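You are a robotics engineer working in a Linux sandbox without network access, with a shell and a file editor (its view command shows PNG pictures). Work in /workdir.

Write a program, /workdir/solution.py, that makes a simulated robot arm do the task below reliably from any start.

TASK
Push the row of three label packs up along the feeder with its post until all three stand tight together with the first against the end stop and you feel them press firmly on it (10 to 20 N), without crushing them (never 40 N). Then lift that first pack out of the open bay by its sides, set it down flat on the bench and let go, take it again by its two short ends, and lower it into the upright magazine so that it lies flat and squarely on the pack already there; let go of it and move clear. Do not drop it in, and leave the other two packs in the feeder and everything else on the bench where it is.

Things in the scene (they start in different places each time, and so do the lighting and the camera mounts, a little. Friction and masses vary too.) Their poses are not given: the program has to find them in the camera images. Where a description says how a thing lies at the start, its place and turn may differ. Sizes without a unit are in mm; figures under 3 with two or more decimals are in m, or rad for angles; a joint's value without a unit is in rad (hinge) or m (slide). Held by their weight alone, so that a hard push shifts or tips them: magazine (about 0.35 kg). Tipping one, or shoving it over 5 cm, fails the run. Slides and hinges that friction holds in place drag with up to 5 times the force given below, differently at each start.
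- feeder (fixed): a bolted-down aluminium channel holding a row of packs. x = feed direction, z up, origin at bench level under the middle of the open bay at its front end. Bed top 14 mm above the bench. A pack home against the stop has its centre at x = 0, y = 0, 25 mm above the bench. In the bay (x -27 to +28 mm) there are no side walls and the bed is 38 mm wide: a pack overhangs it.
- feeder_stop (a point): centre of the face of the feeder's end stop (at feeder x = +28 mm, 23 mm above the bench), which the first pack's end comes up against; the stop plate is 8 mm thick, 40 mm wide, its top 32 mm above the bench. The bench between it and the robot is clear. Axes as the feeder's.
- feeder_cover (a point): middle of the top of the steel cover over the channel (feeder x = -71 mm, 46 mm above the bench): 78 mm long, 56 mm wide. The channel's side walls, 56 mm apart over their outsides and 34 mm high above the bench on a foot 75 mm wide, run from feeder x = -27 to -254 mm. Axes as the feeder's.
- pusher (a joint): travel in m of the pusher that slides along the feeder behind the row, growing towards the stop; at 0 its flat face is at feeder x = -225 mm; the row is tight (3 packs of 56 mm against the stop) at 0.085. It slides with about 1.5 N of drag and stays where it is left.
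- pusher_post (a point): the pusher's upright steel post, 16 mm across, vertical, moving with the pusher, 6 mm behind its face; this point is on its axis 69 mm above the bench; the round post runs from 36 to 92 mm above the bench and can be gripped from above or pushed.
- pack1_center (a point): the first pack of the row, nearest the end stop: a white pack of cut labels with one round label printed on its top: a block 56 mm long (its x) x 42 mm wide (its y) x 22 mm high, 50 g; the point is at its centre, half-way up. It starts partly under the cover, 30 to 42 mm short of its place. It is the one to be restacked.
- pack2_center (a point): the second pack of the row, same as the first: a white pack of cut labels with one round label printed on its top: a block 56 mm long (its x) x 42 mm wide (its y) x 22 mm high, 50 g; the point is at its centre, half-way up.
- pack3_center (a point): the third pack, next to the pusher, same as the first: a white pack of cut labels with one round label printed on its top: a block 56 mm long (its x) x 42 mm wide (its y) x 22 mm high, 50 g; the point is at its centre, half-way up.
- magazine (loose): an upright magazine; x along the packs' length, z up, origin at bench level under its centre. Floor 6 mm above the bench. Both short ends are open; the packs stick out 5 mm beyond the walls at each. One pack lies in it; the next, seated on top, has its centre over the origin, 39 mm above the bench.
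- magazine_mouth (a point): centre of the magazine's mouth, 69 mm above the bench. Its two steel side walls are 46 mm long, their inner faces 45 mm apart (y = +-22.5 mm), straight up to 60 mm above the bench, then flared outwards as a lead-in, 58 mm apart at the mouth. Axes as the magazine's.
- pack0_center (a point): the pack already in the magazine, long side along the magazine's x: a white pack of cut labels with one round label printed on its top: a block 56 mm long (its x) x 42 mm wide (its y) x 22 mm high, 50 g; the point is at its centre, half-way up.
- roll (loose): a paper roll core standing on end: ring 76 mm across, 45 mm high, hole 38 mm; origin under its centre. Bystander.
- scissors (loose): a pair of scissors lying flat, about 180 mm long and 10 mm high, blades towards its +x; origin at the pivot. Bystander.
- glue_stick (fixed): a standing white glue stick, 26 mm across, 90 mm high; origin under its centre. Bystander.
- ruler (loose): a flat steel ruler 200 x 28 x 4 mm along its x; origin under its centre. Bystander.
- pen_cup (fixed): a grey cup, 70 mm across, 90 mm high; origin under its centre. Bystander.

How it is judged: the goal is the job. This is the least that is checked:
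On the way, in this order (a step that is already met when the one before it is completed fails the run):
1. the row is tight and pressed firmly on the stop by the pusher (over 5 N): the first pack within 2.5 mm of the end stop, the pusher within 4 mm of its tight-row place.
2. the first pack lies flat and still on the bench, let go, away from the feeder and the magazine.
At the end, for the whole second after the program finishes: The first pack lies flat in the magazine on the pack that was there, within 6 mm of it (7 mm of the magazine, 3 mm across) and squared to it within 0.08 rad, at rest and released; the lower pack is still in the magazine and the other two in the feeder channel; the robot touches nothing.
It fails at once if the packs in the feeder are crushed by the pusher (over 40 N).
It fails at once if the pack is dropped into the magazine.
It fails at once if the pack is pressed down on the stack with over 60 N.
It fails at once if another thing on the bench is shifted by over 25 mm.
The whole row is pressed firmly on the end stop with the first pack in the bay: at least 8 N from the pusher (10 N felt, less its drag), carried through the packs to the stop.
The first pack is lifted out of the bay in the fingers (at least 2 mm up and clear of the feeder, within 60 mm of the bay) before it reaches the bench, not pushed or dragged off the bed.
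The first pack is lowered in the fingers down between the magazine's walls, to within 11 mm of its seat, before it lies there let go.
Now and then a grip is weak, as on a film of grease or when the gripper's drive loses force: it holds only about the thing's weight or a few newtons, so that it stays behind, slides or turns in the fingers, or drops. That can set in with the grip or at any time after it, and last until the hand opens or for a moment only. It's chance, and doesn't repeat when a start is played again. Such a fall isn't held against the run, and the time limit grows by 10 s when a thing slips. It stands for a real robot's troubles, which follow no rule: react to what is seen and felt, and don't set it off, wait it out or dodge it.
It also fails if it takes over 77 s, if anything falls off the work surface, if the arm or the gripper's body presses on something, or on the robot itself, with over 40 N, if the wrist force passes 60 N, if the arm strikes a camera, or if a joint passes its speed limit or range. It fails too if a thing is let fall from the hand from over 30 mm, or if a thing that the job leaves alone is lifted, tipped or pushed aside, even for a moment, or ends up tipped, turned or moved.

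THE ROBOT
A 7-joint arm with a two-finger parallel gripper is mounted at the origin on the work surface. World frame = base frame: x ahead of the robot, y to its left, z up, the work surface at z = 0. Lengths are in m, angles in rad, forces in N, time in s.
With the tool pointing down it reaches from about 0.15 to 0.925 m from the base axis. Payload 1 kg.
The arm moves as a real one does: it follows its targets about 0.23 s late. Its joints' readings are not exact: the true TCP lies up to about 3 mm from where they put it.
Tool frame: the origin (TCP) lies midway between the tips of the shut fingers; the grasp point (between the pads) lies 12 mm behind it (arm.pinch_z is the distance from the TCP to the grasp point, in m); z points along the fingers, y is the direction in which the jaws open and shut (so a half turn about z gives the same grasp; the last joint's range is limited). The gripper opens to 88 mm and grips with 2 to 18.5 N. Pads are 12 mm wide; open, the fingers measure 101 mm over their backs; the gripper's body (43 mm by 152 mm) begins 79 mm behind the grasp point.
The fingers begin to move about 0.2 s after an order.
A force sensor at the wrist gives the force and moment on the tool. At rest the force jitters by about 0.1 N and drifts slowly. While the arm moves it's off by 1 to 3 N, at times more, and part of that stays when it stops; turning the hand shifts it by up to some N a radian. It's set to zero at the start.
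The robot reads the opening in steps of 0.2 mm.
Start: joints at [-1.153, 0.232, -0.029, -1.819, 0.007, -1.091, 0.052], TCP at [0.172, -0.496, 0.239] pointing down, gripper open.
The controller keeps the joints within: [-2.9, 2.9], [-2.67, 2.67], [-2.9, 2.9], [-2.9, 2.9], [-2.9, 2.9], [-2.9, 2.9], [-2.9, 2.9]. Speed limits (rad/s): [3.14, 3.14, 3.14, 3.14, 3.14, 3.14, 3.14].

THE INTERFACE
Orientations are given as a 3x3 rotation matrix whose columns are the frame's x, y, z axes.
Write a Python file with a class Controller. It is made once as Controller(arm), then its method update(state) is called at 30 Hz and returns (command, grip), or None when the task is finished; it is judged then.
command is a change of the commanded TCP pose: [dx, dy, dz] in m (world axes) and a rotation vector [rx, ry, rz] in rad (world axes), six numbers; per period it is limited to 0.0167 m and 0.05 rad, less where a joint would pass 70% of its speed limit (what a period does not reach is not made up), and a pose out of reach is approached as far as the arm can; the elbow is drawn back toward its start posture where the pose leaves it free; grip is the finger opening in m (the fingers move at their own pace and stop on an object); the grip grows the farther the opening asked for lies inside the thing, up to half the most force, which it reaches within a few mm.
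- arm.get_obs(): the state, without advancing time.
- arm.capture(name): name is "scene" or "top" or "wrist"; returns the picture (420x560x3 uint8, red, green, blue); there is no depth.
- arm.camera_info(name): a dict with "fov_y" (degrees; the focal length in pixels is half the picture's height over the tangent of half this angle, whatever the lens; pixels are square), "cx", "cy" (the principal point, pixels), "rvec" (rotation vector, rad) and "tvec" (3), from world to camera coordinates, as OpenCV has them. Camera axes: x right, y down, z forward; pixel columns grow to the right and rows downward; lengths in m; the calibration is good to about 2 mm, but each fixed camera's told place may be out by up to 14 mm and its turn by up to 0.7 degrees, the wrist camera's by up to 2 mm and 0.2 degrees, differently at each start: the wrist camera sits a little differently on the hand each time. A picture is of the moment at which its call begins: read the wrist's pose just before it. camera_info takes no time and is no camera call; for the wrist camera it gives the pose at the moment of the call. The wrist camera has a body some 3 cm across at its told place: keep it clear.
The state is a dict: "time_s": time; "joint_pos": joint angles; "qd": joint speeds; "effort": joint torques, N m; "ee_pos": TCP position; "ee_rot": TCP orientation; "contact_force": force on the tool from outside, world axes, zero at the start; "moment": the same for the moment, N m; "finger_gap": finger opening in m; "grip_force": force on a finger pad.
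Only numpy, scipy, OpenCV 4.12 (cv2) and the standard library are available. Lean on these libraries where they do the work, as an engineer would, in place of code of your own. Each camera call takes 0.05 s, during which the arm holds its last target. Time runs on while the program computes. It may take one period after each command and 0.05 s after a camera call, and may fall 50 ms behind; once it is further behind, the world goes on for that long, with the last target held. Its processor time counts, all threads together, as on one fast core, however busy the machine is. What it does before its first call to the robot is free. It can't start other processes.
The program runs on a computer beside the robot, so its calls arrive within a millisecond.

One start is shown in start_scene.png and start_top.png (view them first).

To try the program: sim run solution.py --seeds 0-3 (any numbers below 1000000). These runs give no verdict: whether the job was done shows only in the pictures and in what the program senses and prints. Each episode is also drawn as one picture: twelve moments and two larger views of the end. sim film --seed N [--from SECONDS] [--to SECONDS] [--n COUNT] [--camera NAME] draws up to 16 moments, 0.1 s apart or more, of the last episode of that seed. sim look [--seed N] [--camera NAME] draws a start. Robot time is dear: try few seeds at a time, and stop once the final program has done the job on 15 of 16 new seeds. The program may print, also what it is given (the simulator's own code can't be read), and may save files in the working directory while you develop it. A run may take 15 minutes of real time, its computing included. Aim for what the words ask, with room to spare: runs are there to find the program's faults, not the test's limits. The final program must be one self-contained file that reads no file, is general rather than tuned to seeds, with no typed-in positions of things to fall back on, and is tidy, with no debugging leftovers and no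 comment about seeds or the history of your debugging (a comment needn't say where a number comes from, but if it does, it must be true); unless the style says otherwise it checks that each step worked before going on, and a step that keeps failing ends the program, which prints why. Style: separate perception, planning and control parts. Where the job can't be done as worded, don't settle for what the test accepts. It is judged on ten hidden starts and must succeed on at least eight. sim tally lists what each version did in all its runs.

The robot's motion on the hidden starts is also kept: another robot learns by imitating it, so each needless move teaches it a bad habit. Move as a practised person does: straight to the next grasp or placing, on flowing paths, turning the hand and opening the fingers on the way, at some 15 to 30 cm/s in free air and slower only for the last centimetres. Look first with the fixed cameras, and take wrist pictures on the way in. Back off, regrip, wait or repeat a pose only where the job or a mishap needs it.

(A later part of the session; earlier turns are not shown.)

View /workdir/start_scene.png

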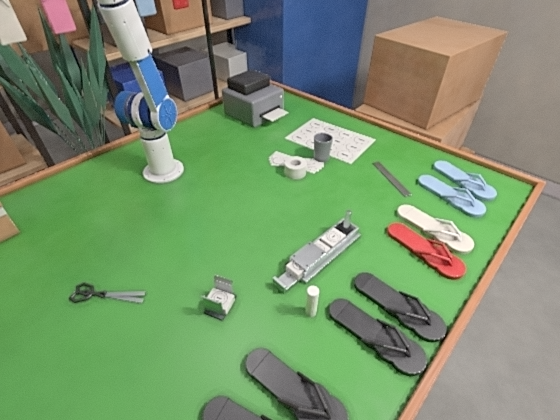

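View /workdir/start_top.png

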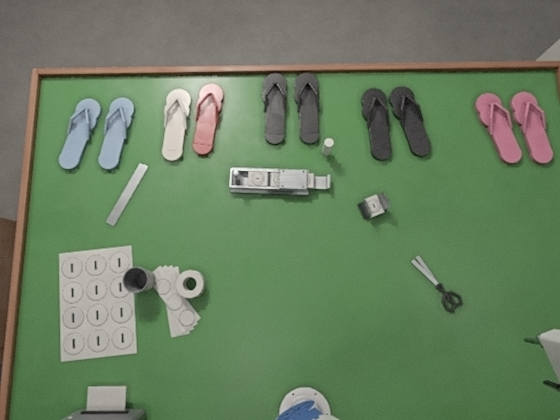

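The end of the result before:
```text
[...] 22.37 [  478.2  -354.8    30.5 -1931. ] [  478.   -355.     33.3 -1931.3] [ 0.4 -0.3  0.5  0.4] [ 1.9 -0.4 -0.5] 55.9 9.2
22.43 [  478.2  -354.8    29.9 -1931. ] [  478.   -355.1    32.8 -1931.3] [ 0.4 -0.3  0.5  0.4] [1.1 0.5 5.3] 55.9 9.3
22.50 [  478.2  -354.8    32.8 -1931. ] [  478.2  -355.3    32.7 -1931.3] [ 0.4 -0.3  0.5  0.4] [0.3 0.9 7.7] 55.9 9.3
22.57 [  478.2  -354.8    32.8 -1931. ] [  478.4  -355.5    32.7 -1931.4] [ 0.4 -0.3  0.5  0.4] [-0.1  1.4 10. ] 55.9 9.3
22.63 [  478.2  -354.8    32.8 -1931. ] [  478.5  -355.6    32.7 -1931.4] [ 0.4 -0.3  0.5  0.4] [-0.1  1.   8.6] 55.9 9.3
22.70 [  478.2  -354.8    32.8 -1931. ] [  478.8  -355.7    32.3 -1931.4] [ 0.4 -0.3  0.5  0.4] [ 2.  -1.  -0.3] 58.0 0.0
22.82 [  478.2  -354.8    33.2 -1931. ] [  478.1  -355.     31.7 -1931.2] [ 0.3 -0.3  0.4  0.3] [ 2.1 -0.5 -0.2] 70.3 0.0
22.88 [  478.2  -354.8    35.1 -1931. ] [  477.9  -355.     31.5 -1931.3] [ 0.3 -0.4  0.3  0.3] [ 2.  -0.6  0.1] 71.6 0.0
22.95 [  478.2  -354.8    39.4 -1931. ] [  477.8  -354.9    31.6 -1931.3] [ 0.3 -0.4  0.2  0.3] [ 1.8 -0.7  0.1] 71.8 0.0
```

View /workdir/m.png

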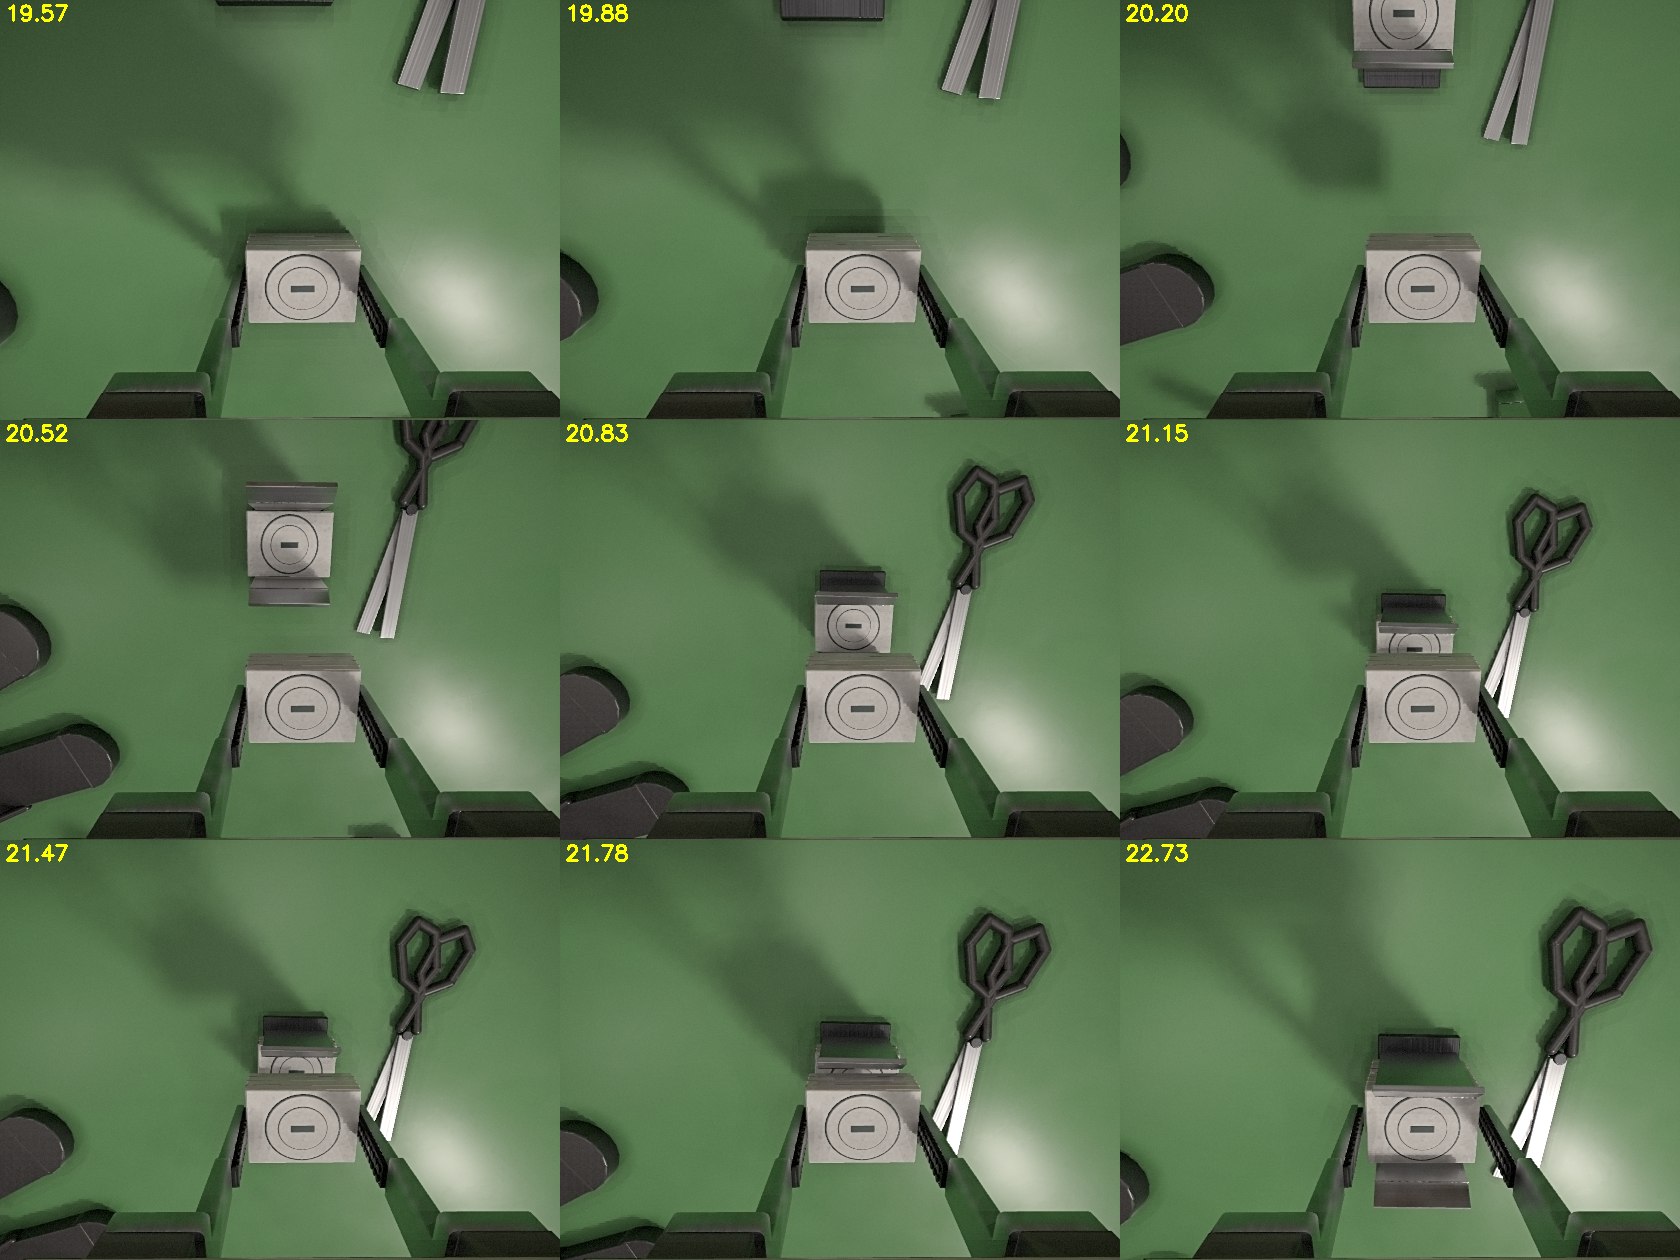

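```bash
cd /workdir; cat > t5.py <<'E'
from u import *
from solution import *
L,P=pickle.load(open('data/run_9536.pkl','rb'))
class A:
    def __init__(s,p):s.p=p
    def get_obs(s):return s.p[3]
    def camera_info(s,n):return s.p[2]
    def capture(s,n):return s.p[1]
I=[]
for p in P:
    t=p[3]['time_s']
    if 13.7<t<15.5 or 19.4<t<20.6:
        v=take_view(A(p),'wrist');g=v.hand@flat_pose(0.001,0,.0055,0 if t<17 else np.pi/2)
        f=fit_pack(v,g);h=np.linalg.inv(v.hand)@f;print(round(t,2),h[:3,3]*1e3,yaw_of(h))
        K,R,tt=cam(p[2]);E=p[3]['ee_rot'];print('   ',E.T@(-R.T@tt-p[3]['ee_pos']),cv2.Rodrigues(E.T@R.T)[0].ravel())
        seen=v.shows(transform(f,PACK.points));px,n,d,ok=match_outline(PACK,f,v,seen,2)
        im=cv2.resize(p[1][220:340,235:375,::-1],None,fx=4,fy=4,interpolation=cv2.INTER_CUBIC)
        for a,b,o in zip(px,px+n*d[:,None],ok):
            cv2.circle(im,tuple(((a-(235,220)+.5)*4).astype(int)),1,(0,0,255),-1)
            if o:cv2.circle(im,tuple(((b-(235,220)+.5)*4).astype(int)),1,(255,0,0),-1)
        I.append(im)
cv2.imwrite('m.png',np.vstack([np.hstack(I[i:i+3]) for i in (0,3,6)]))
E
python3 t5.py; sim film --seed 0 --from 4.2 --to 11.4 --n 8 --camera wrist
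```

View /workdir/m.png

```text
13.82 [ 1.0368 -0.0083  5.4887] -0.011038932066901227
    [ 0.0843 -0.0119 -0.1473] [-0.2495 -0.2483  1.556 ]
14.13 [ 1.1566 -0.03    5.6623] 0.027653926945463002
    [ 0.0842 -0.0119 -0.1473] [-0.2495 -0.2483  1.5559]
14.45 [ 1.1108 -0.0073  5.6455] -0.017827444808824217
    [ 0.0842 -0.0119 -0.1473] [-0.2495 -0.2483  1.5559]
14.77 [ 1.1256 -0.0021  5.722 ] -0.017084609217269203
    [ 0.0842 -0.0119 -0.1473] [-0.2495 -0.2483  1.5559]
15.08 [1.0232 0.0072 5.501 ] -0.046235237363800676
    [ 0.0842 -0.0119 -0.1473] [-0.2495 -0.2483  1.556 ]
15.4 [0.9661 0.0423 5.4573] -0.0355105949195502
    [ 0.0842 -0.0119 -0.1473] [-0.2495 -0.2483  1.556 ]
19.57 [ 0.1179 -0.0835  5.4913] 1.5649356492067126
    [ 0.0842 -0.0119 -0.1473] [-0.2495 -0.2483  1.556 ]
19.88 [ 0.152  -0.0372  5.5784] 1.5476654214277863
    [ 0.0842 -0.0119 -0.1473] [-0.2495 -0.2483  1.556 ]
20.2 [ 0.1653 -0.0637  5.5873] 1.570085989030639
    [ 0.0842 -0.0119 -0.1473] [-0.2495 -0.2483  1.5559]
20.52 [ 0.0895 -0.0752  5.4915] 1.5716686826289985
    [ 0.0842 -0.0119 -0.1473] [-0.2495 -0.2483  1.5559]
picture: /workdir/pics/part_0_0.png
```

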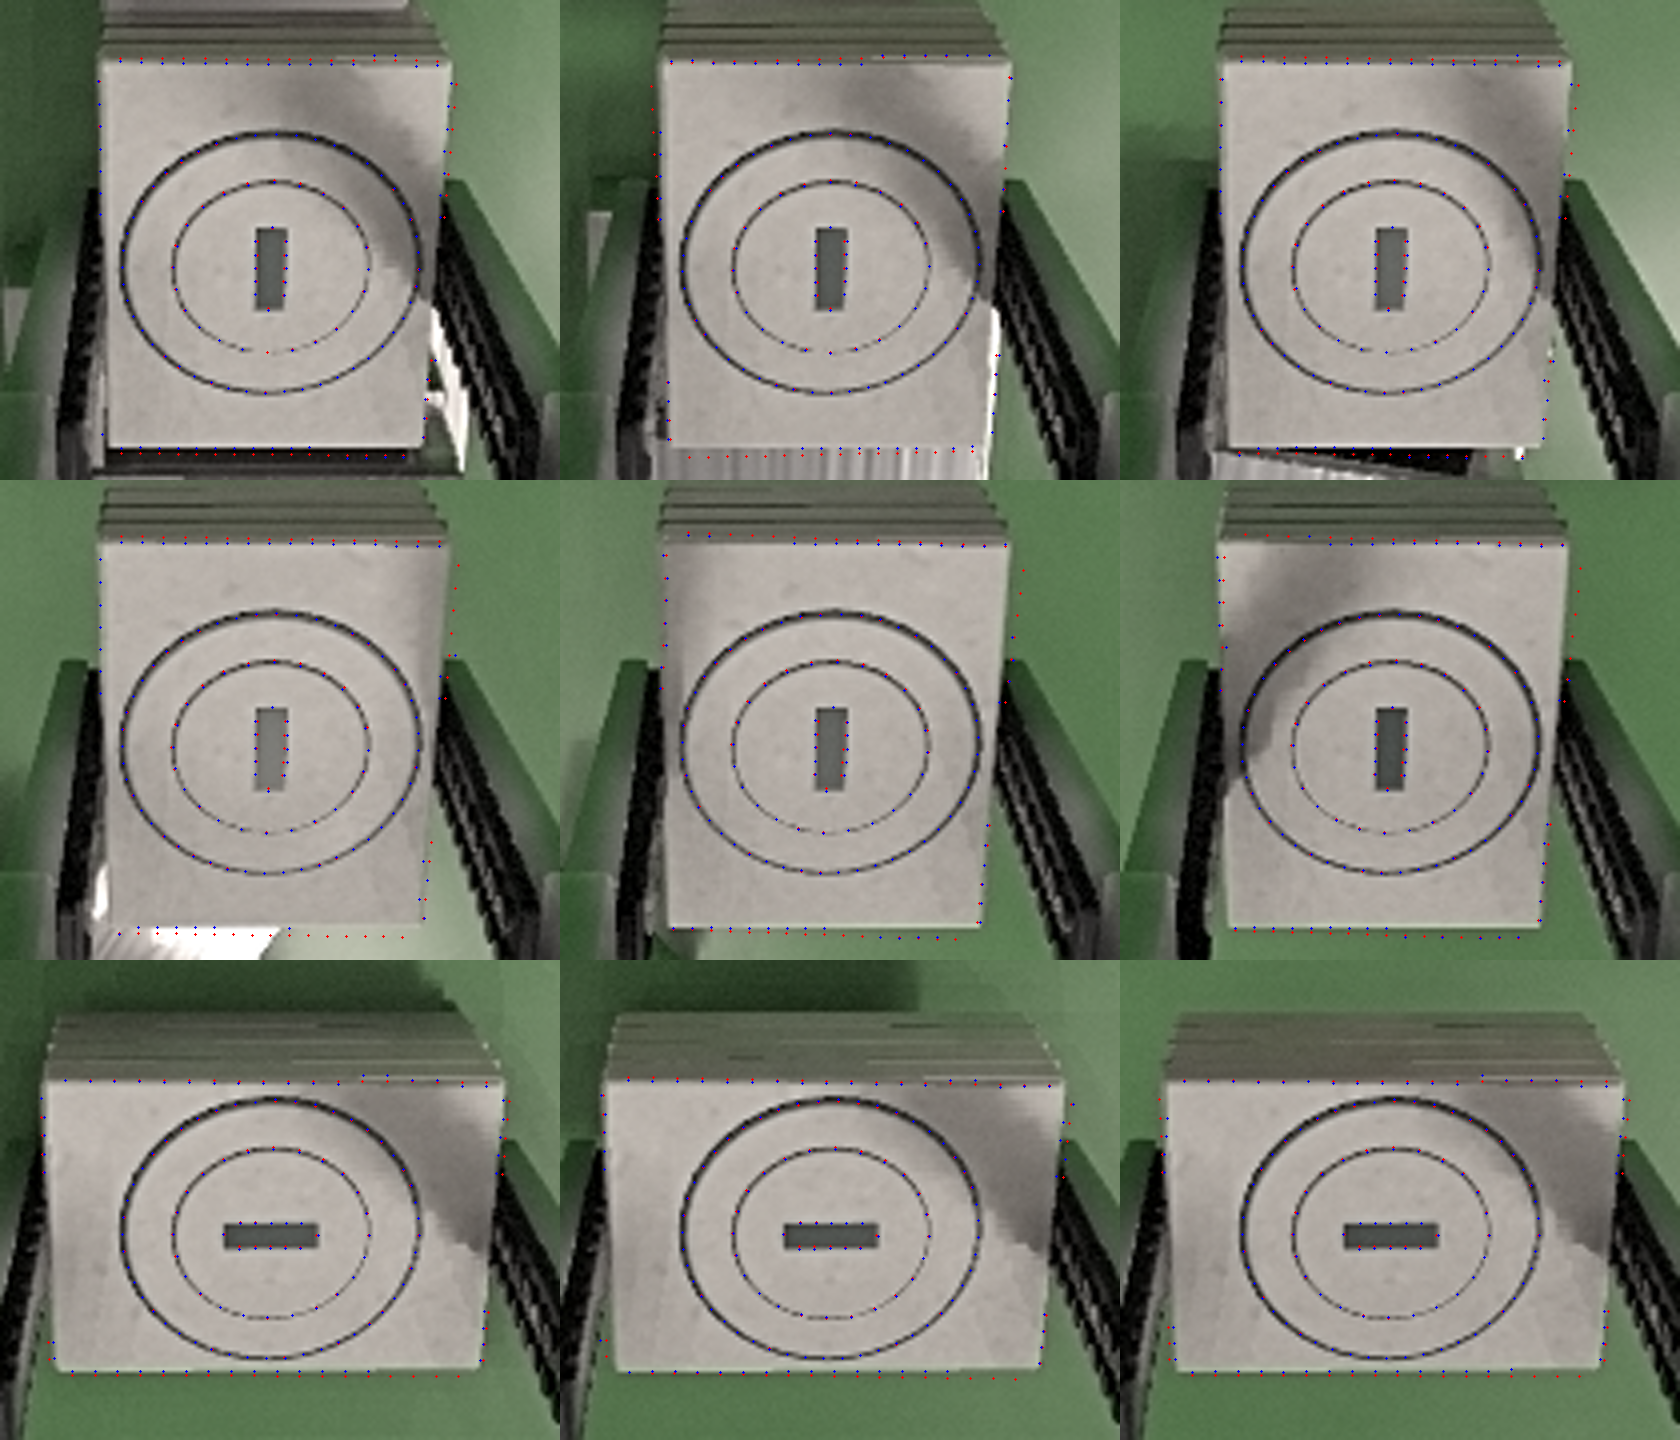

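```bash
cd /workdir; python3 - <<'E'
s=open('solution.py').read()
def rep(a,b,n=1):
    global s
    assert s.count(a)>=1,a
    s=s.replace(a,b)
def between(a,b,new):
    global s
    i=s.index(a);j=s.index(b,i);s=s[:i]+new+s[j:]
between('class View:','class Plan:','''class Camera:
    """A camera's geometry at one moment, with the boxes known to block its sight."""

    SIZE = np.array([560, 420])

    def __init__(self, arm, name):
        state, info = arm.get_obs(), arm.camera_info(name)
        focal = self.SIZE[1] / 2 / np.tan(np.radians(info["fov_y"]) / 2)
        intrinsics = np.array([[focal, 0, info["cx"]], [0, focal, info["cy"]], [0, 0, 1]])
        rotation = cv2.Rodrigues(np.array(info["rvec"], float))[0]
        self.matrix = intrinsics @ np.c_[rotation, info["tvec"]]
        self.eye = -rotation.T @ np.asarray(info["tvec"])
        self.hand = hand_pose(state)
        finger_y = state["finger_gap"] / 2 + 5 * MM
        self.blockers = [Box(shifted(self.hand, y=y, z=40 * MM), np.array([7, 6, 41]) * MM)
                         for y in (-finger_y, finger_y)]
        self.blockers.append(Box(shifted(self.hand, z=115 * MM), np.array([18, 80, 45]) * MM))

    def project(self, points):
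        h = np.asarray(points) @ self.matrix[:, :3].T + self.matrix[:, 3]
        return h[..., :2] / h[..., 2:]

    def shows(self, points, blockers=(), margin=8):
        """Which points are inside the picture and not behind a box."""
        pixels = self.project(points)
        seen = ((pixels > margin) & (pixels < self.SIZE - margin)).all(1)
        for box in [*self.blockers, *blockers]:
            start = local(box.pose, self.eye)
            ray = local(box.pose, points) - start + 1e-12
            a, b = (-box.half - start) / ray, (box.half - start) / ray
            enter, leave = np.minimum(a, b).max(1), np.maximum(a, b).min(1)
            seen &= ~((enter < leave) & (enter < 1) & (leave > 0))
        return seen


class View(Camera):
    """A picture. Its grey leaves out the green channel, which darkens the bench."""

    def __init__(self, arm, name):
        super().__init__(arm, name)
        red, green, blue = cv2.split(arm.capture(name).astype(np.float32))
        self.grey = (red + blue) / 2
        self.smooth = cv2.GaussianBlur(self.grey, (0, 0), 0.6)
        self.greenness = (green - np.maximum(red, blue)) / (green + 10)


''')
between('def hand_pose(state):','# ------','')
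rep('''def box_corners(low, high):
    return np.array([[x, y, z] for x in (low[0], high[0]) for y in (low[1], high[1])
                     for z in (low[2], high[2])], float)
''','''def levelled(pose):
    return flat_pose(*pose[:3, 3], yaw_of(pose))


def hand_pose(state):
    """The tool frame turned over, so that its z points up when the fingers point down."""
    return make_pose(state["ee_pos"], np.asarray(state["ee_rot"]) * (1, -1, -1))
''')
rep('''def levelled(pose):
    return flat_pose(*pose[:3, 3], yaw_of(pose))


def fit_pack''','def fit_pack')
between('class Model:','def magazine_walls','''class Model:
    """Points on the printed lines and the edges of a thing, for fitting its pose.

    The sheets of a pack are not cut exactly to size, so an EDGE only tells a direction.
    """

    LINE, DARK_INSIDE, EDGE = 0, 1, 2

    def __init__(self):
        self.points, self.tangents = np.empty((0, 3)), np.empty((0, 3))
        self.kinds, self.parts = np.empty(0, int), np.empty(0, int)
        self.boxes = []

    def _add(self, points, tangents, kind):
        self.parts = np.r_[self.parts, np.full(len(points), len(self.points))]
        self.kinds = np.r_[self.kinds, np.full(len(points), kind)]
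        self.points = np.vstack([self.points, points])
        self.tangents = np.vstack([self.tangents, np.broadcast_to(tangents, points.shape)])

    def circle(self, centre, radius, count, kind):
        angle = np.arange(count) * 2 * np.pi / count
        c, s = np.cos(angle), np.sin(angle)
        self._add(centre + radius * np.c_[c, s, 0 * c], np.c_[-s, c, 0 * c], kind)

    def rectangle(self, half, z, counts, kind):
        corners = np.c_[np.array([(1, -1), (1, 1), (-1, 1), (-1, -1)]) * half, np.full(4, z)]
        for start, side, count in zip(corners, np.roll(corners, -1, 0) - corners, counts * 2):
            share = (np.arange(count)[:, None] + 1) / (count + 1)
            self._add(start + share * side, side / np.linalg.norm(side), kind)


def pack_model(centre_z=0.0):
    model, top = Model(), centre_z + PACK_HALF[2]
    model.circle((0, 0, top), LABEL_RINGS[0], 56, Model.LINE)
    model.circle((0, 0, top), LABEL_RINGS[1], 20, Model.LINE)
    model.rectangle(LABEL_BAR_HALF, top, (1, 5), Model.DARK_INSIDE)
    model.rectangle(PACK_HALF[:2] - 0.5 * MM, top, (18, 20), Model.EDGE)
    return model


''')
between('        rows, misses, weights, printed = [], [], [], []','RESTING =','''        rows, misses, usable, printed = map(np.concatenate, zip(
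            *(linearise(model, pose, view, seen, reach) for view, seen in sights)))
        stiffness, step = (0.5 / np.asarray(spread)) ** 2, np.zeros(6)
        for scale in (reach / 2, reach / 4, reach / 6):
            weights = usable / (1 + ((misses - rows @ step) / scale) ** 2)
            step = np.linalg.solve((rows.T * weights) @ rows + np.diag(stiffness),
                                   (rows.T * weights) @ misses - stiffness * change)
        change += step
        pose = guess @ make_pose(change[:3], Rotation.from_rotvec(change[3:]).as_matrix())
    agree = usable & (np.abs(misses - rows @ step) < 0.6)
    return Fit(pose, (agree & printed).sum() / max(printed.sum(), 30), agree.mean())


''')
rep('def fit_model(','''def linearise(model, pose, view, seen, reach):
    """Each seen point's miss in pixels, and its derivatives by a shift and turn of the pose."""
    pixels, normals, misses, found = match_outline(model, pose, view, seen, reach)
    points, parts, matrix = model.points[seen], model.parts[seen], view.matrix @ pose
    depth = points @ matrix[2, :3] + matrix[2, 3]
    gradient = normals @ matrix[:2, :3] - (normals * pixels).sum(1)[:, None] * matrix[2, :3]
    gradient /= depth[:, None]
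    rows = np.c_[gradient, np.cross(points, gradient)]
    printed = model.kinds[seen] != Model.EDGE
    for part in np.unique(parts[~printed & found]):
        edge = (parts == part) & found
        misses[edge] -= np.median(misses[edge])
        rows[edge] -= rows[edge].mean(0)
    return rows, misses, found, printed


def fit_model(''')
between('class Landmark:','def spot_magazine','''class Landmark:
    """A thing standing on the bench, whose pose is refined on its latest wrist pictures."""

    def __init__(self, model, rough, spot):
        self.model, self.pose, self.spot = model, rough, spot
        self.views = []

    def _fit(self, view, guess):
        if guess is None:
            return None
        fit = fit_model(self.model, [view], guess, RESTING)
        return levelled(fit.pose) if fit.support > 0.7 and abs(fit.pose[2, 3]) < 9 * MM else None

    def update(self, view):
        """Use a picture if the thing shows well in it; tells whether it did."""
        pose = self._fit(view, self.pose) if self.views else None
        if pose is None:
            pose = self._fit(view, self.spot(view, self.pose))
        if pose is None:
            return False
        moved = np.linalg.norm(pose[:2, 3] - self.pose[:2, 3]) > 3 * MM
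        self.views = [view] if moved else self.views[-2:] + [view]
        self.pose = levelled(fit_model(self.model, self.views, pose, RESTING, (3, 2, 2)).pose)
        return True


''')
between('        self.strokes, self.forces = [], deque','    @property\n    def goal','''        self.strokes, self.forces, self.idle_forces = [], deque(maxlen=3), deque(maxlen=12)
        self.opening, self.touching, self.last_touch = FULL_OPENING, False, -np.inf

    def sense(self, state):
        """Take in the readings. While the hand is free, learn the sensor's and arm's errors."""
        self.pose, self.gap, self.grip = hand_pose(state), state["finger_gap"], state["grip_force"]
        yaw = nearest_turn(yaw_of(self.pose), self.place[3], 2 * np.pi)
        self.place = np.r_[state["ee_pos"], yaw]
        self.forces.append(np.array(state["contact_force"]))
        elapsed, self.now = state["time_s"] - self.sensed, state["time_s"]
        self.sensed = self.now
        times, targets = map(np.array, zip(*self.history))
        late = np.array([np.interp(self.now - self.DELAY, times, axis) for axis in targets.T])
        self.expected += (late - self.expected) * (1 - np.exp(-elapsed / self.SMOOTHING))
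        if self.touching:
            self.last_touch = self.now
        elif self.now > self.last_touch + 0.4:
            self.idle_forces.append(self.forces[-1])
            if span(late - self.expected) < 4 * MM:
                self.offset += (self.place - self.expected - self.offset) * min(1, elapsed / 0.8)

    @property
    def load(self):
        """The force on the hand beyond what the sensor read while the hand was free."""
        return np.mean(self.forces, 0) - np.median(self.idle_forces, 0)

''')
rep('self.now = state["time_s"]\n        self.sent_pose','self.now = self.sensed = state["time_s"]\n        self.sent_pose')
rep('''class Hand:''','''def span(change):
    """How far a level move and turn of the hand shifts a fingertip, roughly."""
    return np.linalg.norm(change * (1, 1, 0, 0.04))


class Hand:''')
rep('''        change = (goal - self.goal) * (1, 1, 0, 0.1)
        seconds = max(0.25 + np.linalg.norm(change) / 0.06, self.time_left(XY + YAW))''','''        seconds = max(0.2 + span(goal - self.goal) / 0.04, self.time_left(XY + YAW))''')
rep('''    def command(self):
        """The step from the pose sent so far towards the present target."""
''','''    def command(self, now):
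        """The step from the pose sent so far towards the target for this moment."""
        self.now = now
''')
rep('''    cost += 0.5 * np.linalg.norm(places, axis=1)
''','''    cost += 0.5 * np.linalg.norm(places, axis=1)
    cost += 3 * np.maximum(0, (places - magazine[:2, 3]) @ ahead)
''')
rep('''def choose_spot(survey, feeder, magazine):
    """The free place on the bench that makes the way from bay to magazine short and clear."""
''','''def choose_spot(survey, feeder, magazine, stacking_yaw):
    """The free place on the bench that makes the way from bay to magazine short and clear.

    Places on the robot's side, and those from which the camera leads the way, are preferred.
    """
    ahead = np.array([np.cos(stacking_yaw), np.sin(stacking_yaw)])
''')
s=s[:s.index('class Job:')]+'''class Job:
    """The steps of the task, as generators that yield once per control period."""

    def __init__(self, arm, hand):
        self.arm, self.hand = arm, hand
        self.feeder = self.magazine = self.spot = None
        self.pack = None          # the first pack's pose in the world, when last known
        self.held = None          # its pose in the hand, or None if it is not held
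        self.gripped = None       # its pose in the hand when the fingers closed
        self.width = None         # its width between the fingers
        self.laid_down = False    # it has lain on the free spot
        self.lowered = False      # it has been lowered nearly to its seat in the magazine
        self.last_look = -np.inf

    def run(self):
        survey = Survey(View(self.arm, "top"))
        self.feeder = Landmark(FEEDER, survey.feeder, spot_feeder)
        self.magazine = Landmark(MAGAZINE, survey.magazine, spot_magazine)
        yield from self.press_row_home()
        self.spot = choose_spot(survey, self.feeder.pose, self.magazine.pose, self.stacking_yaw())
        for _ in range(6):
            try:
                yield from self.restack()
                return
            except Slip as slip:
                self.report(slip)
                yield from self.find_pack_again()
        raise Failure("the pack keeps slipping")

    def restack(self):
        """Bring the first pack into the magazine from wherever it lies now."""
        if not (self.lowered and self.is_seated(self.pack)):
            if not (self.laid_down and self.ends_are_free()):
                yield from self.take(self.way_to_take())
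                yield from self.lay_on_bench()
            for _ in range(3):
                yield from self.take(ENDS)
                if (yield from self.stack()):
                    break
                yield from self.lay_on_bench()
            else:
                raise Failure("the pack does not go down into the magazine")
        yield from self.move_clear()

    def report(self, mishap):
        print(f"{self.hand.now:.1f} s: {mishap}")

    # ---- waiting and looking ----

    def until(self, done, watch=None, patience=6.0):
        """Keep moving until done(), passing wrist pictures to watch and minding the grip."""
        end = self.hand.now + patience
        while not done() and self.hand.now < end:
            if self.held is not None and self.hand.gap < self.width - 4 * MM:
                raise Slip("the pack has left the fingers")
            if watch and self.hand.now - self.last_look >= 0.27:
                watch(self.look())
            yield
        return done()

    def wait(self, seconds, watch=None):
        yield from self.until(lambda: False, watch, seconds)

    def finish(self, axes, lead=0.0, watch=None):
        """Wait until the present strokes on some axes are within lead seconds of their end."""
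        yield from self.wait(self.hand.time_left(axes) - lead, watch)

    def look(self):
        self.last_look = self.hand.now
        return View(self.arm, "wrist")

    # ---- pressing the row home ----

    def on_feeder(self, x, z):
        """The hand's place and yaw on the feeder's centre line, jaws across the feeder."""
        pose = shifted(self.feeder.pose, x=x, z=z)
        return np.r_[pose[:3, 3], reachable_yaw(yaw_of(pose), pose[:2, 3], self.hand.goal[3])]

    def press_row_home(self):
        for _ in range(3):
            yield from self.go_behind_post()
            if (yield from self.push_post()) and (yield from self.go_to_bay()):
                return
            self.report("the row is not pressed home yet")
            self.hand.aim(Z, OVER_POST_Z, 0.6)
            yield from self.finish(Z)
        raise Failure("the row does not come up against the end stop")

    def go_behind_post(self):
        """Fly to the back of the feeder, sizing up magazine and feeder on the way."""
        hand = self.hand

        def goal():
            return self.on_feeder(POST_BACK_X - PAD_HALF_WIDTH - 9 * MM, PUSH_Z)

        seconds = hand.time_for(goal())
        hand.opening = 0.0
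        hand.aim(XY + YAW, goal()[XY + YAW], seconds)
        hand.aim(Z, OVER_POST_Z, seconds)
        end = hand.now + seconds - 0.25
        while hand.now < end:
            if hand.now - self.last_look > 0.22:
                camera = Camera(self.arm, "wrist")
                label = transform(self.magazine.pose, MAGAZINE.points[MAGAZINE.kinds == Model.LINE])
                walls = [Box(self.magazine.pose @ box.pose, box.half) for box in MAGAZINE.boxes]
                if camera.shows(transform(self.feeder.pose, SCREWS), margin=15).all():
                    if self.feeder.update(self.look()):
                        hand.steer(goal())
                elif len(self.magazine.views) < 2 and camera.shows(label, walls, 25).mean() > 0.8:
                    self.magazine.update(self.look())
            yield
        if not self.feeder.views:
            raise Failure("the wrist camera does not find the feeder")
        hand.aim(Z, goal()[2], 0.6)
        if (yield from self.until(lambda: hand.load[2] > 8, patience=0.55)):
            raise Failure("the fingers meet something on their way down behind the post")

    def push_post(self):
        """Slide the pusher up with the shut fingers and press by feel; tells if that worked."""
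        hand, feed = self.hand, self.feeder.pose[:3, 0]
        tight = POST_BACK_X - PAD_HALF_WIDTH + PUSHER_TRAVEL

        def push():
            return -hand.load @ feed

        def short_by():
            return tight - local(self.feeder.pose, hand.place[:3])[0]

        hand.aim(XY, self.on_feeder(tight + 2 * MM, PUSH_Z)[XY], 1.4)
        yield from self.wait(0.35)
        hand.touching, drags = True, []
        while hand.time_left(XY) > 0.1 and push() < 16:
            if 12 * MM < short_by() < 45 * MM:
                drags.append(push())
            yield
        hand.halt()
        wanted = np.clip(np.median(drags or [0]) + 12, 15.5, 18.5)
        end, firm = hand.now + 5, 0
        while firm < 5 and hand.now < end and short_by() > -10 * MM:
            hand.nudge(feed * np.clip((wanted - push()) * 1.5 * MM, -0.014, 0.014) * PERIOD)
            firm = firm + 1 if abs(wanted - push()) < 1.2 else 0
            yield
        pressed = firm == 5 and abs(short_by()) < 7 * MM
        self.note('push', wanted, push(), short_by() * 1000, np.median(drags), hand.load)
        hand.aim(XY, self.on_feeder(tight - short_by() - 2 * MM, PUSH_Z)[XY], 0.3)
        yield from self.finish(XY)
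        hand.touching = False
        return pressed

    def go_to_bay(self):
        """Pass the post between the open fingers; tells if the first pack is at the stop."""
        hand = self.hand

        def watch(view):
            self.feeder.update(view)
            home = shifted(self.feeder.pose, z=BAY_PACK_Z)
            pack = fit_pack(view, home)
            self.note('bay', pack is not None and local(home, pack[:3, 3]) * 1000)
            if pack is not None and abs(local(home, pack[:3, 3])[0]) < 2.2 * MM:
                self.pack = pack

        hand.opening = 2 * PACK_HALF[SIDES] + CLEARANCE
        if not (yield from self.until(lambda: hand.gap > 8 * MM, patience=1.5)):
            raise Failure("the fingers do not open")
        goal = self.on_feeder(0, PUSH_Z)
        hand.aim(XY, goal[XY], hand.time_for(goal))
        yield from self.finish(XY, 0.55)
        return (yield from self.until(lambda: self.pack is not None, watch, 1.5))

    # ---- where the pack is ----

    def stacking_yaw(self):
        return reachable_yaw(yaw_of(self.magazine.pose) + np.pi / 2, self.magazine.pose[:2, 3],
                             yaw_of(self.feeder.pose))

    def is_seated(self, pack):
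        miss = local(shifted(self.magazine.pose, z=SEAT_Z), pack[:3, 3])
        turn = nearest_turn(yaw_of(pack) - yaw_of(self.magazine.pose), 0)
        return (np.abs(miss) < np.array([4.5, 3, 4]) * MM).all() and max(abs(turn), tilt_of(pack)) < 0.08

    def height_to_clear(self, place):
        """The height above which a pack or the fingers can move freely round a place."""
        if np.linalg.norm(place[:2] - self.magazine.pose[:2, 3]) < 0.09:
            return OVER_MAGAZINE_Z
        along, across, _ = local(self.feeder.pose, place[:3])
        return OVER_FEEDER_Z if along < 0.09 and abs(across) < 0.08 else OVER_BENCH_Z

    def finger_room(self, axis):
        """How far the open fingers, astride the pack, stay from feeder and magazine."""
        reach = np.eye(3)[axis] * (PACK_HALF[axis] + 12 * MM)
        fingers = transform(self.pack, [-reach, reach])
        bodies = [Box(shifted(self.feeder.pose, x=-140.5 * MM), np.array([113.5, 37.5]) * MM),
                  Box(shifted(self.feeder.pose, x=4.5 * MM), np.array([31.5, 20]) * MM),
                  Box(self.magazine.pose, np.array([24, 33]) * MM)]
        return min((np.abs(local(body.pose, fingers)[:, :2]) - body.half).max(1).min()
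                   for body in bodies)

    def ends_are_free(self):
        return self.finger_room(ENDS) > 9 * MM and tilt_of(self.pack) < 0.08

    def way_to_take(self):
        """By the sides, unless the ends have more room or stand more upright."""
        return max((SIDES, ENDS), key=lambda axis: min(self.finger_room(axis), 9 * MM)
                   - 0.03 * max(0.1, abs(self.pack[2, axis])))

    def search_first_pack(self, view):
        """The first pack's pose in a picture, wherever and however it lies, or None."""
        others = [shifted(self.magazine.pose, z=LOWER_PACK_Z),
                  *(shifted(self.feeder.pose, x=-2 * n * PACK_HALF[0], z=BAY_PACK_Z) for n in (1, 2))]
        for fit in search_packs(view, np.arange(18, 112, 5) * MM):
            if all(np.linalg.norm(fit.pose[:3, 3] - other[:3, 3]) > 12 * MM for other in others):
                return fit.pose
        return None

    def find_pack_again(self):
        """Stop, open the hand, and look about until the pack is seen lying still."""
        hand = self.hand
        hand.halt(Z)
        hand.opening, hand.touching = self.width + CLEARANCE, False
        lost_at = flat_pose(*(self.pack if self.held is None else hand.pose)[:2, 3], 0, hand.goal[3])
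        self.held, sightings = None, []

        def watch(view):
            pack = self.search_first_pack(view)
            if pack is not None:
                sightings.append(pack)

        def lies_still():
            return (len(sightings) > 1
                    and np.linalg.norm(sightings[-1][:3, 3] - sightings[-2][:3, 3]) < 2.5 * MM)

        yield from self.wait(0.3)
        if not (yield from self.until(lies_still, watch, 0.45)):
            hand.aim(Z, SEARCH_Z, 0.9)
            yield from self.until(lies_still, watch, 0.8)
            for x, y in ((-0.06, 0), (-0.15, 0), (-0.06, 0.1), (-0.06, -0.1), (0.06, 0)):
                if lies_still():
                    break
                goal = np.r_[transform(lost_at, (x, y, SEARCH_Z)), hand.goal[3]]
                seconds = hand.time_for(goal)
                hand.aim(XY, goal[XY], seconds)
                yield from self.until(lies_still, watch, seconds + 0.5)
        if not lies_still():
            raise Failure("the pack cannot be found lying with its label up")
        hand.halt()
        self.pack = sightings[-1]
        self.note('found', self.pack[:3, 3] * 1000, yaw_of(self.pack), tilt_of(self.pack))
        if np.linalg.norm(self.pack[:3, 3] - np.r_[self.spot, PACK_HALF[2]]) < 15 * MM:
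            self.laid_down = True

    # ---- taking and carrying it ----

    def take(self, axis):
        """Close the fingers on the pack, along the given axis of it."""
        hand, sightings = self.hand, []
        preferred = self.stacking_yaw() if axis == ENDS else hand.goal[3]

        def goal():
            x, y, z = self.pack[:3, 3]
            jaws = np.arctan2(self.pack[1, axis], self.pack[0, axis])
            return np.array([x, y, z - GRIP_DEPTH, reachable_yaw(jaws + np.pi / 2, (x, y), preferred)])

        def watch(view):
            pack = fit_pack(view, self.pack)
            if pack is not None:
                self.pack = pack
                sightings.append(pack)
                hand.steer(goal())

        self.width = 2 * PACK_HALF[axis]
        hand.opening = self.width + CLEARANCE
        if span(goal() - hand.goal) < 6 * MM:
            hand.steer(goal())
        else:
            clear = max(self.height_to_clear(hand.goal), self.height_to_clear(goal()))
            height = max(clear, self.pack[2, 3] + half_height(self.pack) + 8 * MM)
            if hand.goal[2] < height:
                hand.aim(Z, height, 0.35 + (height - hand.goal[2]) / 0.2)
                yield from self.until(lambda: hand.target()[2] > height - 12 * MM)
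            hand.aim(XY + YAW, goal()[XY + YAW], hand.time_for(goal()))
        lead = max(6 * MM, (hand.goal[2] - OVER_FEEDER_Z) / 2 + 6 * MM)
        yield from self.until(lambda: span(hand.goal - hand.target()) < lead, watch)
        hand.aim(Z, goal()[2], 0.45 + abs(hand.goal[2] - goal()[2]) / 0.15)
        yield from self.until(lambda: hand.load[2] > 6 or hand.place[2] - hand.goal[2] < 7 * MM,
                              watch, 3.0)
        if hand.load[2] > 6:
            raise Slip("a finger has come down on something")
        if not sightings:
            watch(self.look())
        if not sightings:
            raise Slip("the pack is not where it was")
        yield from self.until(lambda: span(goal() - hand.place) < 3 * MM, patience=1.0)
        hand.opening, hand.touching = self.width - 14 * MM, True
        firm = yield from self.until(lambda: hand.grip > 7, patience=0.9)
        self.note('grip', hand.gap, hand.grip, (hand.place - goal()) * 1000)
        if not firm or abs(hand.gap - self.width) > 3 * MM:
            raise Slip("the fingers have no firm hold on the pack")
        self.held = np.linalg.inv(hand.pose) @ self.pack
        self.held[1, 3] = 0.0
        self.gripped = self.held.copy()
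        self.lowered = False

    def track_held(self, view):
        """Measure how the pack sits in the fingers."""
        pack = fit_pack(view, view.hand @ self.held)
        if pack is None:
            fits = search_packs(view, view.hand[2, 3] + np.arange(-12, 30, 4) * MM)
            pack = next((fit.pose for fit in fits
                         if np.linalg.norm(local(view.hand, fit.pose[:3, 3])) < 25 * MM), None)
        if pack is not None:
            self.held = np.linalg.inv(view.hand) @ pack
        self.note('held', pack is not None, self.held[:3, 3] * 1000, yaw_of(self.held), tilt_of(self.held), self.hand.grip)
        view.blockers.append(Box(view.hand @ self.held, PACK_HALF + 1.5 * MM))

    def hang(self):
        """Height of the held pack's lowest corner relative to the fingertips."""
        return self.held[2, 3] - half_height(self.held)

    def carrying_goal(self, pose, preferred):
        """The hand's place and yaw that put the held pack at a level pose."""
        yaw = reachable_yaw(yaw_of(pose) - yaw_of(self.held), pose[:2, 3], preferred)
        return np.r_[pose[:3, 3] - transform(flat_pose(0, 0, 0, yaw), self.held[:3, 3]), yaw]

    def keep_above(self, height):
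        """Raise the hand, if need be, so that the held pack's underside gets to a height."""
        rise = height - self.hang() - self.hand.goal[2]
        if rise > 1.5 * MM:
            self.hand.aim(Z, height - self.hang(), 0.4 + rise / 0.2)

    def lift(self, height):
        """Start raising the pack to a height; returns when it may begin to move sideways."""
        hand = self.hand
        clear = self.height_to_clear(hand.goal)

        def watch(view):
            self.track_held(view)
            self.keep_above(max(height, clear))

        self.keep_above(max(height, clear))
        hand.touching = False
        yield from self.until(lambda: hand.target()[2] + self.hang() > clear - 6 * MM, watch)

    # ---- putting it down ----

    def lower(self, floor, speed, watch):
        """Lower the held pack until it bears on something, which is expected at floor."""
        hand = self.hand

        def gap():
            return hand.target()[2] + self.hang() - floor

        z = floor - self.hang()
        hand.aim(Z, z + 2.5 * MM, 0.6 + (hand.goal[2] - z) / speed)
        yield from self.until(lambda: gap() < 8 * MM or hand.time_left(Z) < 0.2 or hand.load[2] > 4,
                              watch)
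        hand.touching = True
        while hand.load[2] < 2.5 and gap() > -4 * MM:
            if hand.time_left(Z) < 0.25:
                hand.nudge((0, 0, -0.01 * PERIOD))
            yield from self.wait(PERIOD / 2)
        hand.halt(Z)
        self.note('lower', (hand.place[2] - z) * 1000, hand.load)

    def release(self, opening):
        hand = self.hand
        self.pack, self.held = hand.pose @ self.held, None
        hand.opening = opening
        if not (yield from self.until(lambda: hand.gap > self.width + 2 * MM, patience=1.5)):
            raise Failure("the fingers do not open")
        hand.touching = False

    def lay_on_bench(self):
        """Lift the pack clear and lay it on the free spot, turned as the magazine is."""
        hand, bench = self.hand, self.feeder.pose[2, 3]
        yield from self.lift(OVER_BENCH_Z)
        goal = self.carrying_goal(flat_pose(*self.spot, 0, yaw_of(self.magazine.pose)), hand.goal[3])
        hand.aim(XY + YAW, goal[XY + YAW], hand.time_for(goal))
        yield from self.until(lambda: hand.time_left(XY) < 0.8
                              and self.height_to_clear(hand.target()) == OVER_BENCH_Z, self.track_held)
        yield from self.lower(bench, 0.15, self.track_held)
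        yield from self.release(2 * PACK_HALF[ENDS] + CLEARANCE)
        self.pack = flat_pose(*self.pack[:2, 3], bench + PACK_HALF[2], yaw_of(self.pack))
        self.laid_down = True

    def stack(self):
        """Seat the pack in the magazine and let go; False if it has to be taken afresh."""
        hand, preferred, sightings = self.hand, self.stacking_yaw(), []

        def goal():
            return self.carrying_goal(shifted(self.magazine.pose, z=SEAT_Z), preferred)

        def watch(view):
            self.track_held(view)
            if self.magazine.update(view):
                sightings.append(hand.now)
                self.note('mag', self.magazine.pose[:3, 3] * 1000, yaw_of(self.magazine.pose))
            self.keep_above(OVER_MAGAZINE_Z)
            hand.steer(goal())

        def insecure():
            slid = np.linalg.norm(self.held[:3, 3] - self.gripped[:3, 3]) > 4 * MM
            far = span(goal() - hand.place) > 50 * MM
            return tilt_of(self.held) > 0.07 or (slid and far)

        def watch_descent(view):
            self.track_held(view)
            hand.steer(goal())
            self.lowered = hand.place[2] - goal()[2] < 8 * MM

        yield from self.lift(OVER_MAGAZINE_Z)
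        seconds = hand.time_for(goal()) + 0.2
        hand.aim(XY + YAW, goal()[XY + YAW], seconds)
        yield from self.until(insecure, watch, seconds - 0.15)
        if not sightings and not insecure():
            hand.aim(XY, transform(flat_pose(*goal()), (-0.06, 0, 0))[XY], 0.8)
            yield from self.finish(XY)
            yield from self.until(lambda: sightings, watch, 1.5)
            if not sightings:
                raise Failure("the wrist camera does not find the magazine")
        yield from self.until(lambda: insecure() or span(goal() - hand.target()) < 2 * MM, watch)
        if insecure():
            self.report("the pack has shifted in the fingers")
            hand.halt()
            return False
        yield from self.lower(self.magazine.pose[2, 3] + SEAT_Z - PACK_HALF[2], 0.07, watch_descent)
        self.track_held(self.look())
        self.note('seat', (hand.place - goal()) * 1000)
        self.lowered = self.is_seated(hand.pose @ self.held)
        if self.lowered:
            yield from self.release(self.width + CLEARANCE)
        else:
            self.report("the pack has stopped short of its seat")
        return self.lowered

    def move_clear(self):
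        """Raise the open hand out of the magazine and see that the pack lies on its seat."""
        self.hand.aim(Z, max(self.hand.goal[2], MOUTH_Z + 40 * MM), 0.8)
        yield from self.finish(Z, -0.15)
        view = self.look()
        pack = fit_pack(view, self.pack)
        self.note('end', pack is not None and local(self.magazine.pose, pack[:3, 3]) * 1000, pack is not None and nearest_turn(yaw_of(pack) - yaw_of(self.magazine.pose), 0))
        if pack is None or not self.is_seated(pack):
            raise Slip("the pack does not lie on its seat")

    def note(self, *words):
        print(f"{self.hand.now:.2f}", *[np.round(w, 4) if not isinstance(w, (str, bool)) else w for w in words])


class Controller:
    def __init__(self, arm):
        self.arm, self.hand, self.steps = arm, None, None

    def update(self, state):
        if self.hand is None:
            self.hand = Hand(state)
            self.steps = Job(self.arm, self.hand).run()
        self.hand.sense(state)
        try:
            next(self.steps)
        except StopIteration:
            return None
        except Failure as failure:
            print(f"Giving up: {failure}")
            return None
        return self.hand.command(self.arm.get_obs()["time_s"])
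'''
rep('''PUSH_Z = 70 * MM
''','''CLEARANCE = 20 * MM           # how much wider than the pack the fingers open
PUSH_Z = 70 * MM
SEARCH_Z = 130 * MM
OVER_BENCH_Z = 12 * MM
OVER_POST_Z = POST_TOP_Z + 18 * MM
''')
rep('''def pack_underside(pose):
    """Height of a pack's lowest corner."""
    return pose[2, 3] - np.abs(pose[2, :3]) @ PACK_HALF''','''def half_height(pack):
    """Half the height that a pack takes up, tilted or not."""
    return np.abs(pack[2, :3]) @ PACK_HALF''')
rep('''        survey = Survey(View(self.arm, "top"))
''','''        survey = Survey(View(self.arm, "top"))
        yield
''')
open('solution.py','w').write(s)
E
cat >> u.py <<'E'
class A:
    def __init__(s,p):s.p=p
    def get_obs(s):return s.p[3]
    def camera_info(s,n):return s.p[2]
    def capture(s,n):return s.p[1]
E
cat > t5.py <<'E'
from u import *
from solution import *
import time
L,P=pickle.load(open('data/run_9536.pkl','rb'))
S=Survey(View(A(P[0]),'top'));print(choose_spot(S,S.feeder,S.magazine,-1.9))
for p in P:
    t=p[3]['time_s']
    if 13.7<t<15.5 or 19.4<t<21.9:
        v=View(A(p),'wrist');g=v.hand@flat_pose(0.001,0,.0055,0 if t<17 else np.pi/2)
        f=fit_pack(v,g);h=np.linalg.inv(v.hand)@f
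        t0=time.process_time();F=search_packs(v,np.arange(18,112,5)*MM);dt=time.process_time()-t0
        print(round(t,2),h[:3,3]*1e3,round(yaw_of(h),4),round(dt,3),[(np.round(local(v.hand,f.pose[:3,3])*1e3,1),round(f.quality,2),round(tilt_of(f.pose),2)) for f in F[:2]])
E
python3 t5.py
```

```text
[ 0.534 -0.192]
13.82 [ 1.1398 -0.0181  5.6386] 0.0006 0.071 [(array([ 1.1, -0.1,  5.6]), np.float64(0.95), np.float64(0.01)), (array([ 1.1, -0.1,  5.6]), np.float64(0.94), np.float64(0.01))]
14.13 [ 1.1786 -0.0242  5.7177] 0.0024 0.066 [(array([ 1.1, -0.1,  5.6]), np.float64(0.96), np.float64(0.01)), (array([ 1.1, -0.1,  5.6]), np.float64(0.95), np.float64(0.01))]
14.45 [ 1.1641 -0.0087  5.719 ] -0.0022 0.078 [(array([-66. , -21. , -47.2]), np.float64(0.98), np.float64(0.87)), (array([ 1.1, -0.1,  5.7]), np.float64(0.95), np.float64(0.01))]
14.77 [1.1746 0.0003 5.7785] -0.0087 0.048 []
15.08 [1.1255 0.0268 5.6828] -0.0054 0.056 [(array([1. , 0. , 5.5]), np.float64(0.94), np.float64(0.01)), (array([0.9, 0. , 5.5]), np.float64(0.93), np.float64(0.01))]
15.4 [1.0499 0.0483 5.5785] -0.0034 0.063 [(array([1. , 0. , 5.5]), np.float64(0.97), np.float64(0.0)), (array([1. , 0. , 5.5]), np.float64(0.95), np.float64(0.0))]
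19.57 [ 0.3398 -0.0559  5.8114] 1.5741 0.068 [(array([ 0.4, -0.1,  5.9]), np.float64(0.94), np.float64(0.0)), (array([ 0.4, -0.1,  5.9]), np.float64(0.94), np.float64(0.0))]
19.88 [ 0.3416 -0.0184  5.8463] 1.5742 0.079 [(array([ 0.4, -0. ,  5.9]), np.float64(0.97), np.float64(0.0)), (array([ 0.3, -0. ,  5.8]), np.float64(0.97), np.float64(0.0))]
20.2 [ 0.3312 -0.0386  5.8265] 1.5731 0.084 [(array([ 0.2, -0. ,  5.7]), np.float64(0.93), np.float64(0.01)), (array([ 0.2, -0. ,  5.7]), np.float64(0.93), np.float64(0.01))]
20.52 [ 0.3118 -0.0438  5.8079] 1.5751 0.09 [(array([ 75.1,   4.2, -68.4]), np.float64(0.99), np.float64(0.06)), (array([ 75.1,   4.4, -68.5]), np.float64(0.98), np.float64(0.04))]
20.83 [ 0.3031 -0.0779  5.7668] 1.5708 0.077 [(array([ 0.2, -0. ,  5.7]), np.float64(0.93), np.float64(0.01)), (array([ 0.3, -0. ,  5.8]), np.float64(0.9), np.float64(0.01))]
21.15 [ 0.2854 -0.0512  5.7703] 1.571 0.07 [(array([ 0.2, -0. ,  5.7]), np.float64(0.91), np.float64(0.0)), (array([ 0.2, -0. ,  5.7]), np.float64(0.91), np.float64(0.0))]
21.47 [ 0.2873 -0.0489  5.7722] 1.5708 0.077 [(array([ 0.2, -0. ,  5.7]), np.float64(0.92), np.float64(0.0)), (array([ 0.2, -0. ,  5.7]), np.float64(0.91), np.float64(0.0))]
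21.78 [ 0.2988 -0.0407  5.7845] 1.5716 0.08 [(array([ 0.2, -0. ,  5.7]), np.float64(0.92), np.float64(0.0)), (array([ 0.2, -0. ,  5.7]), np.float64(0.91), np.float64(0.0))]
```

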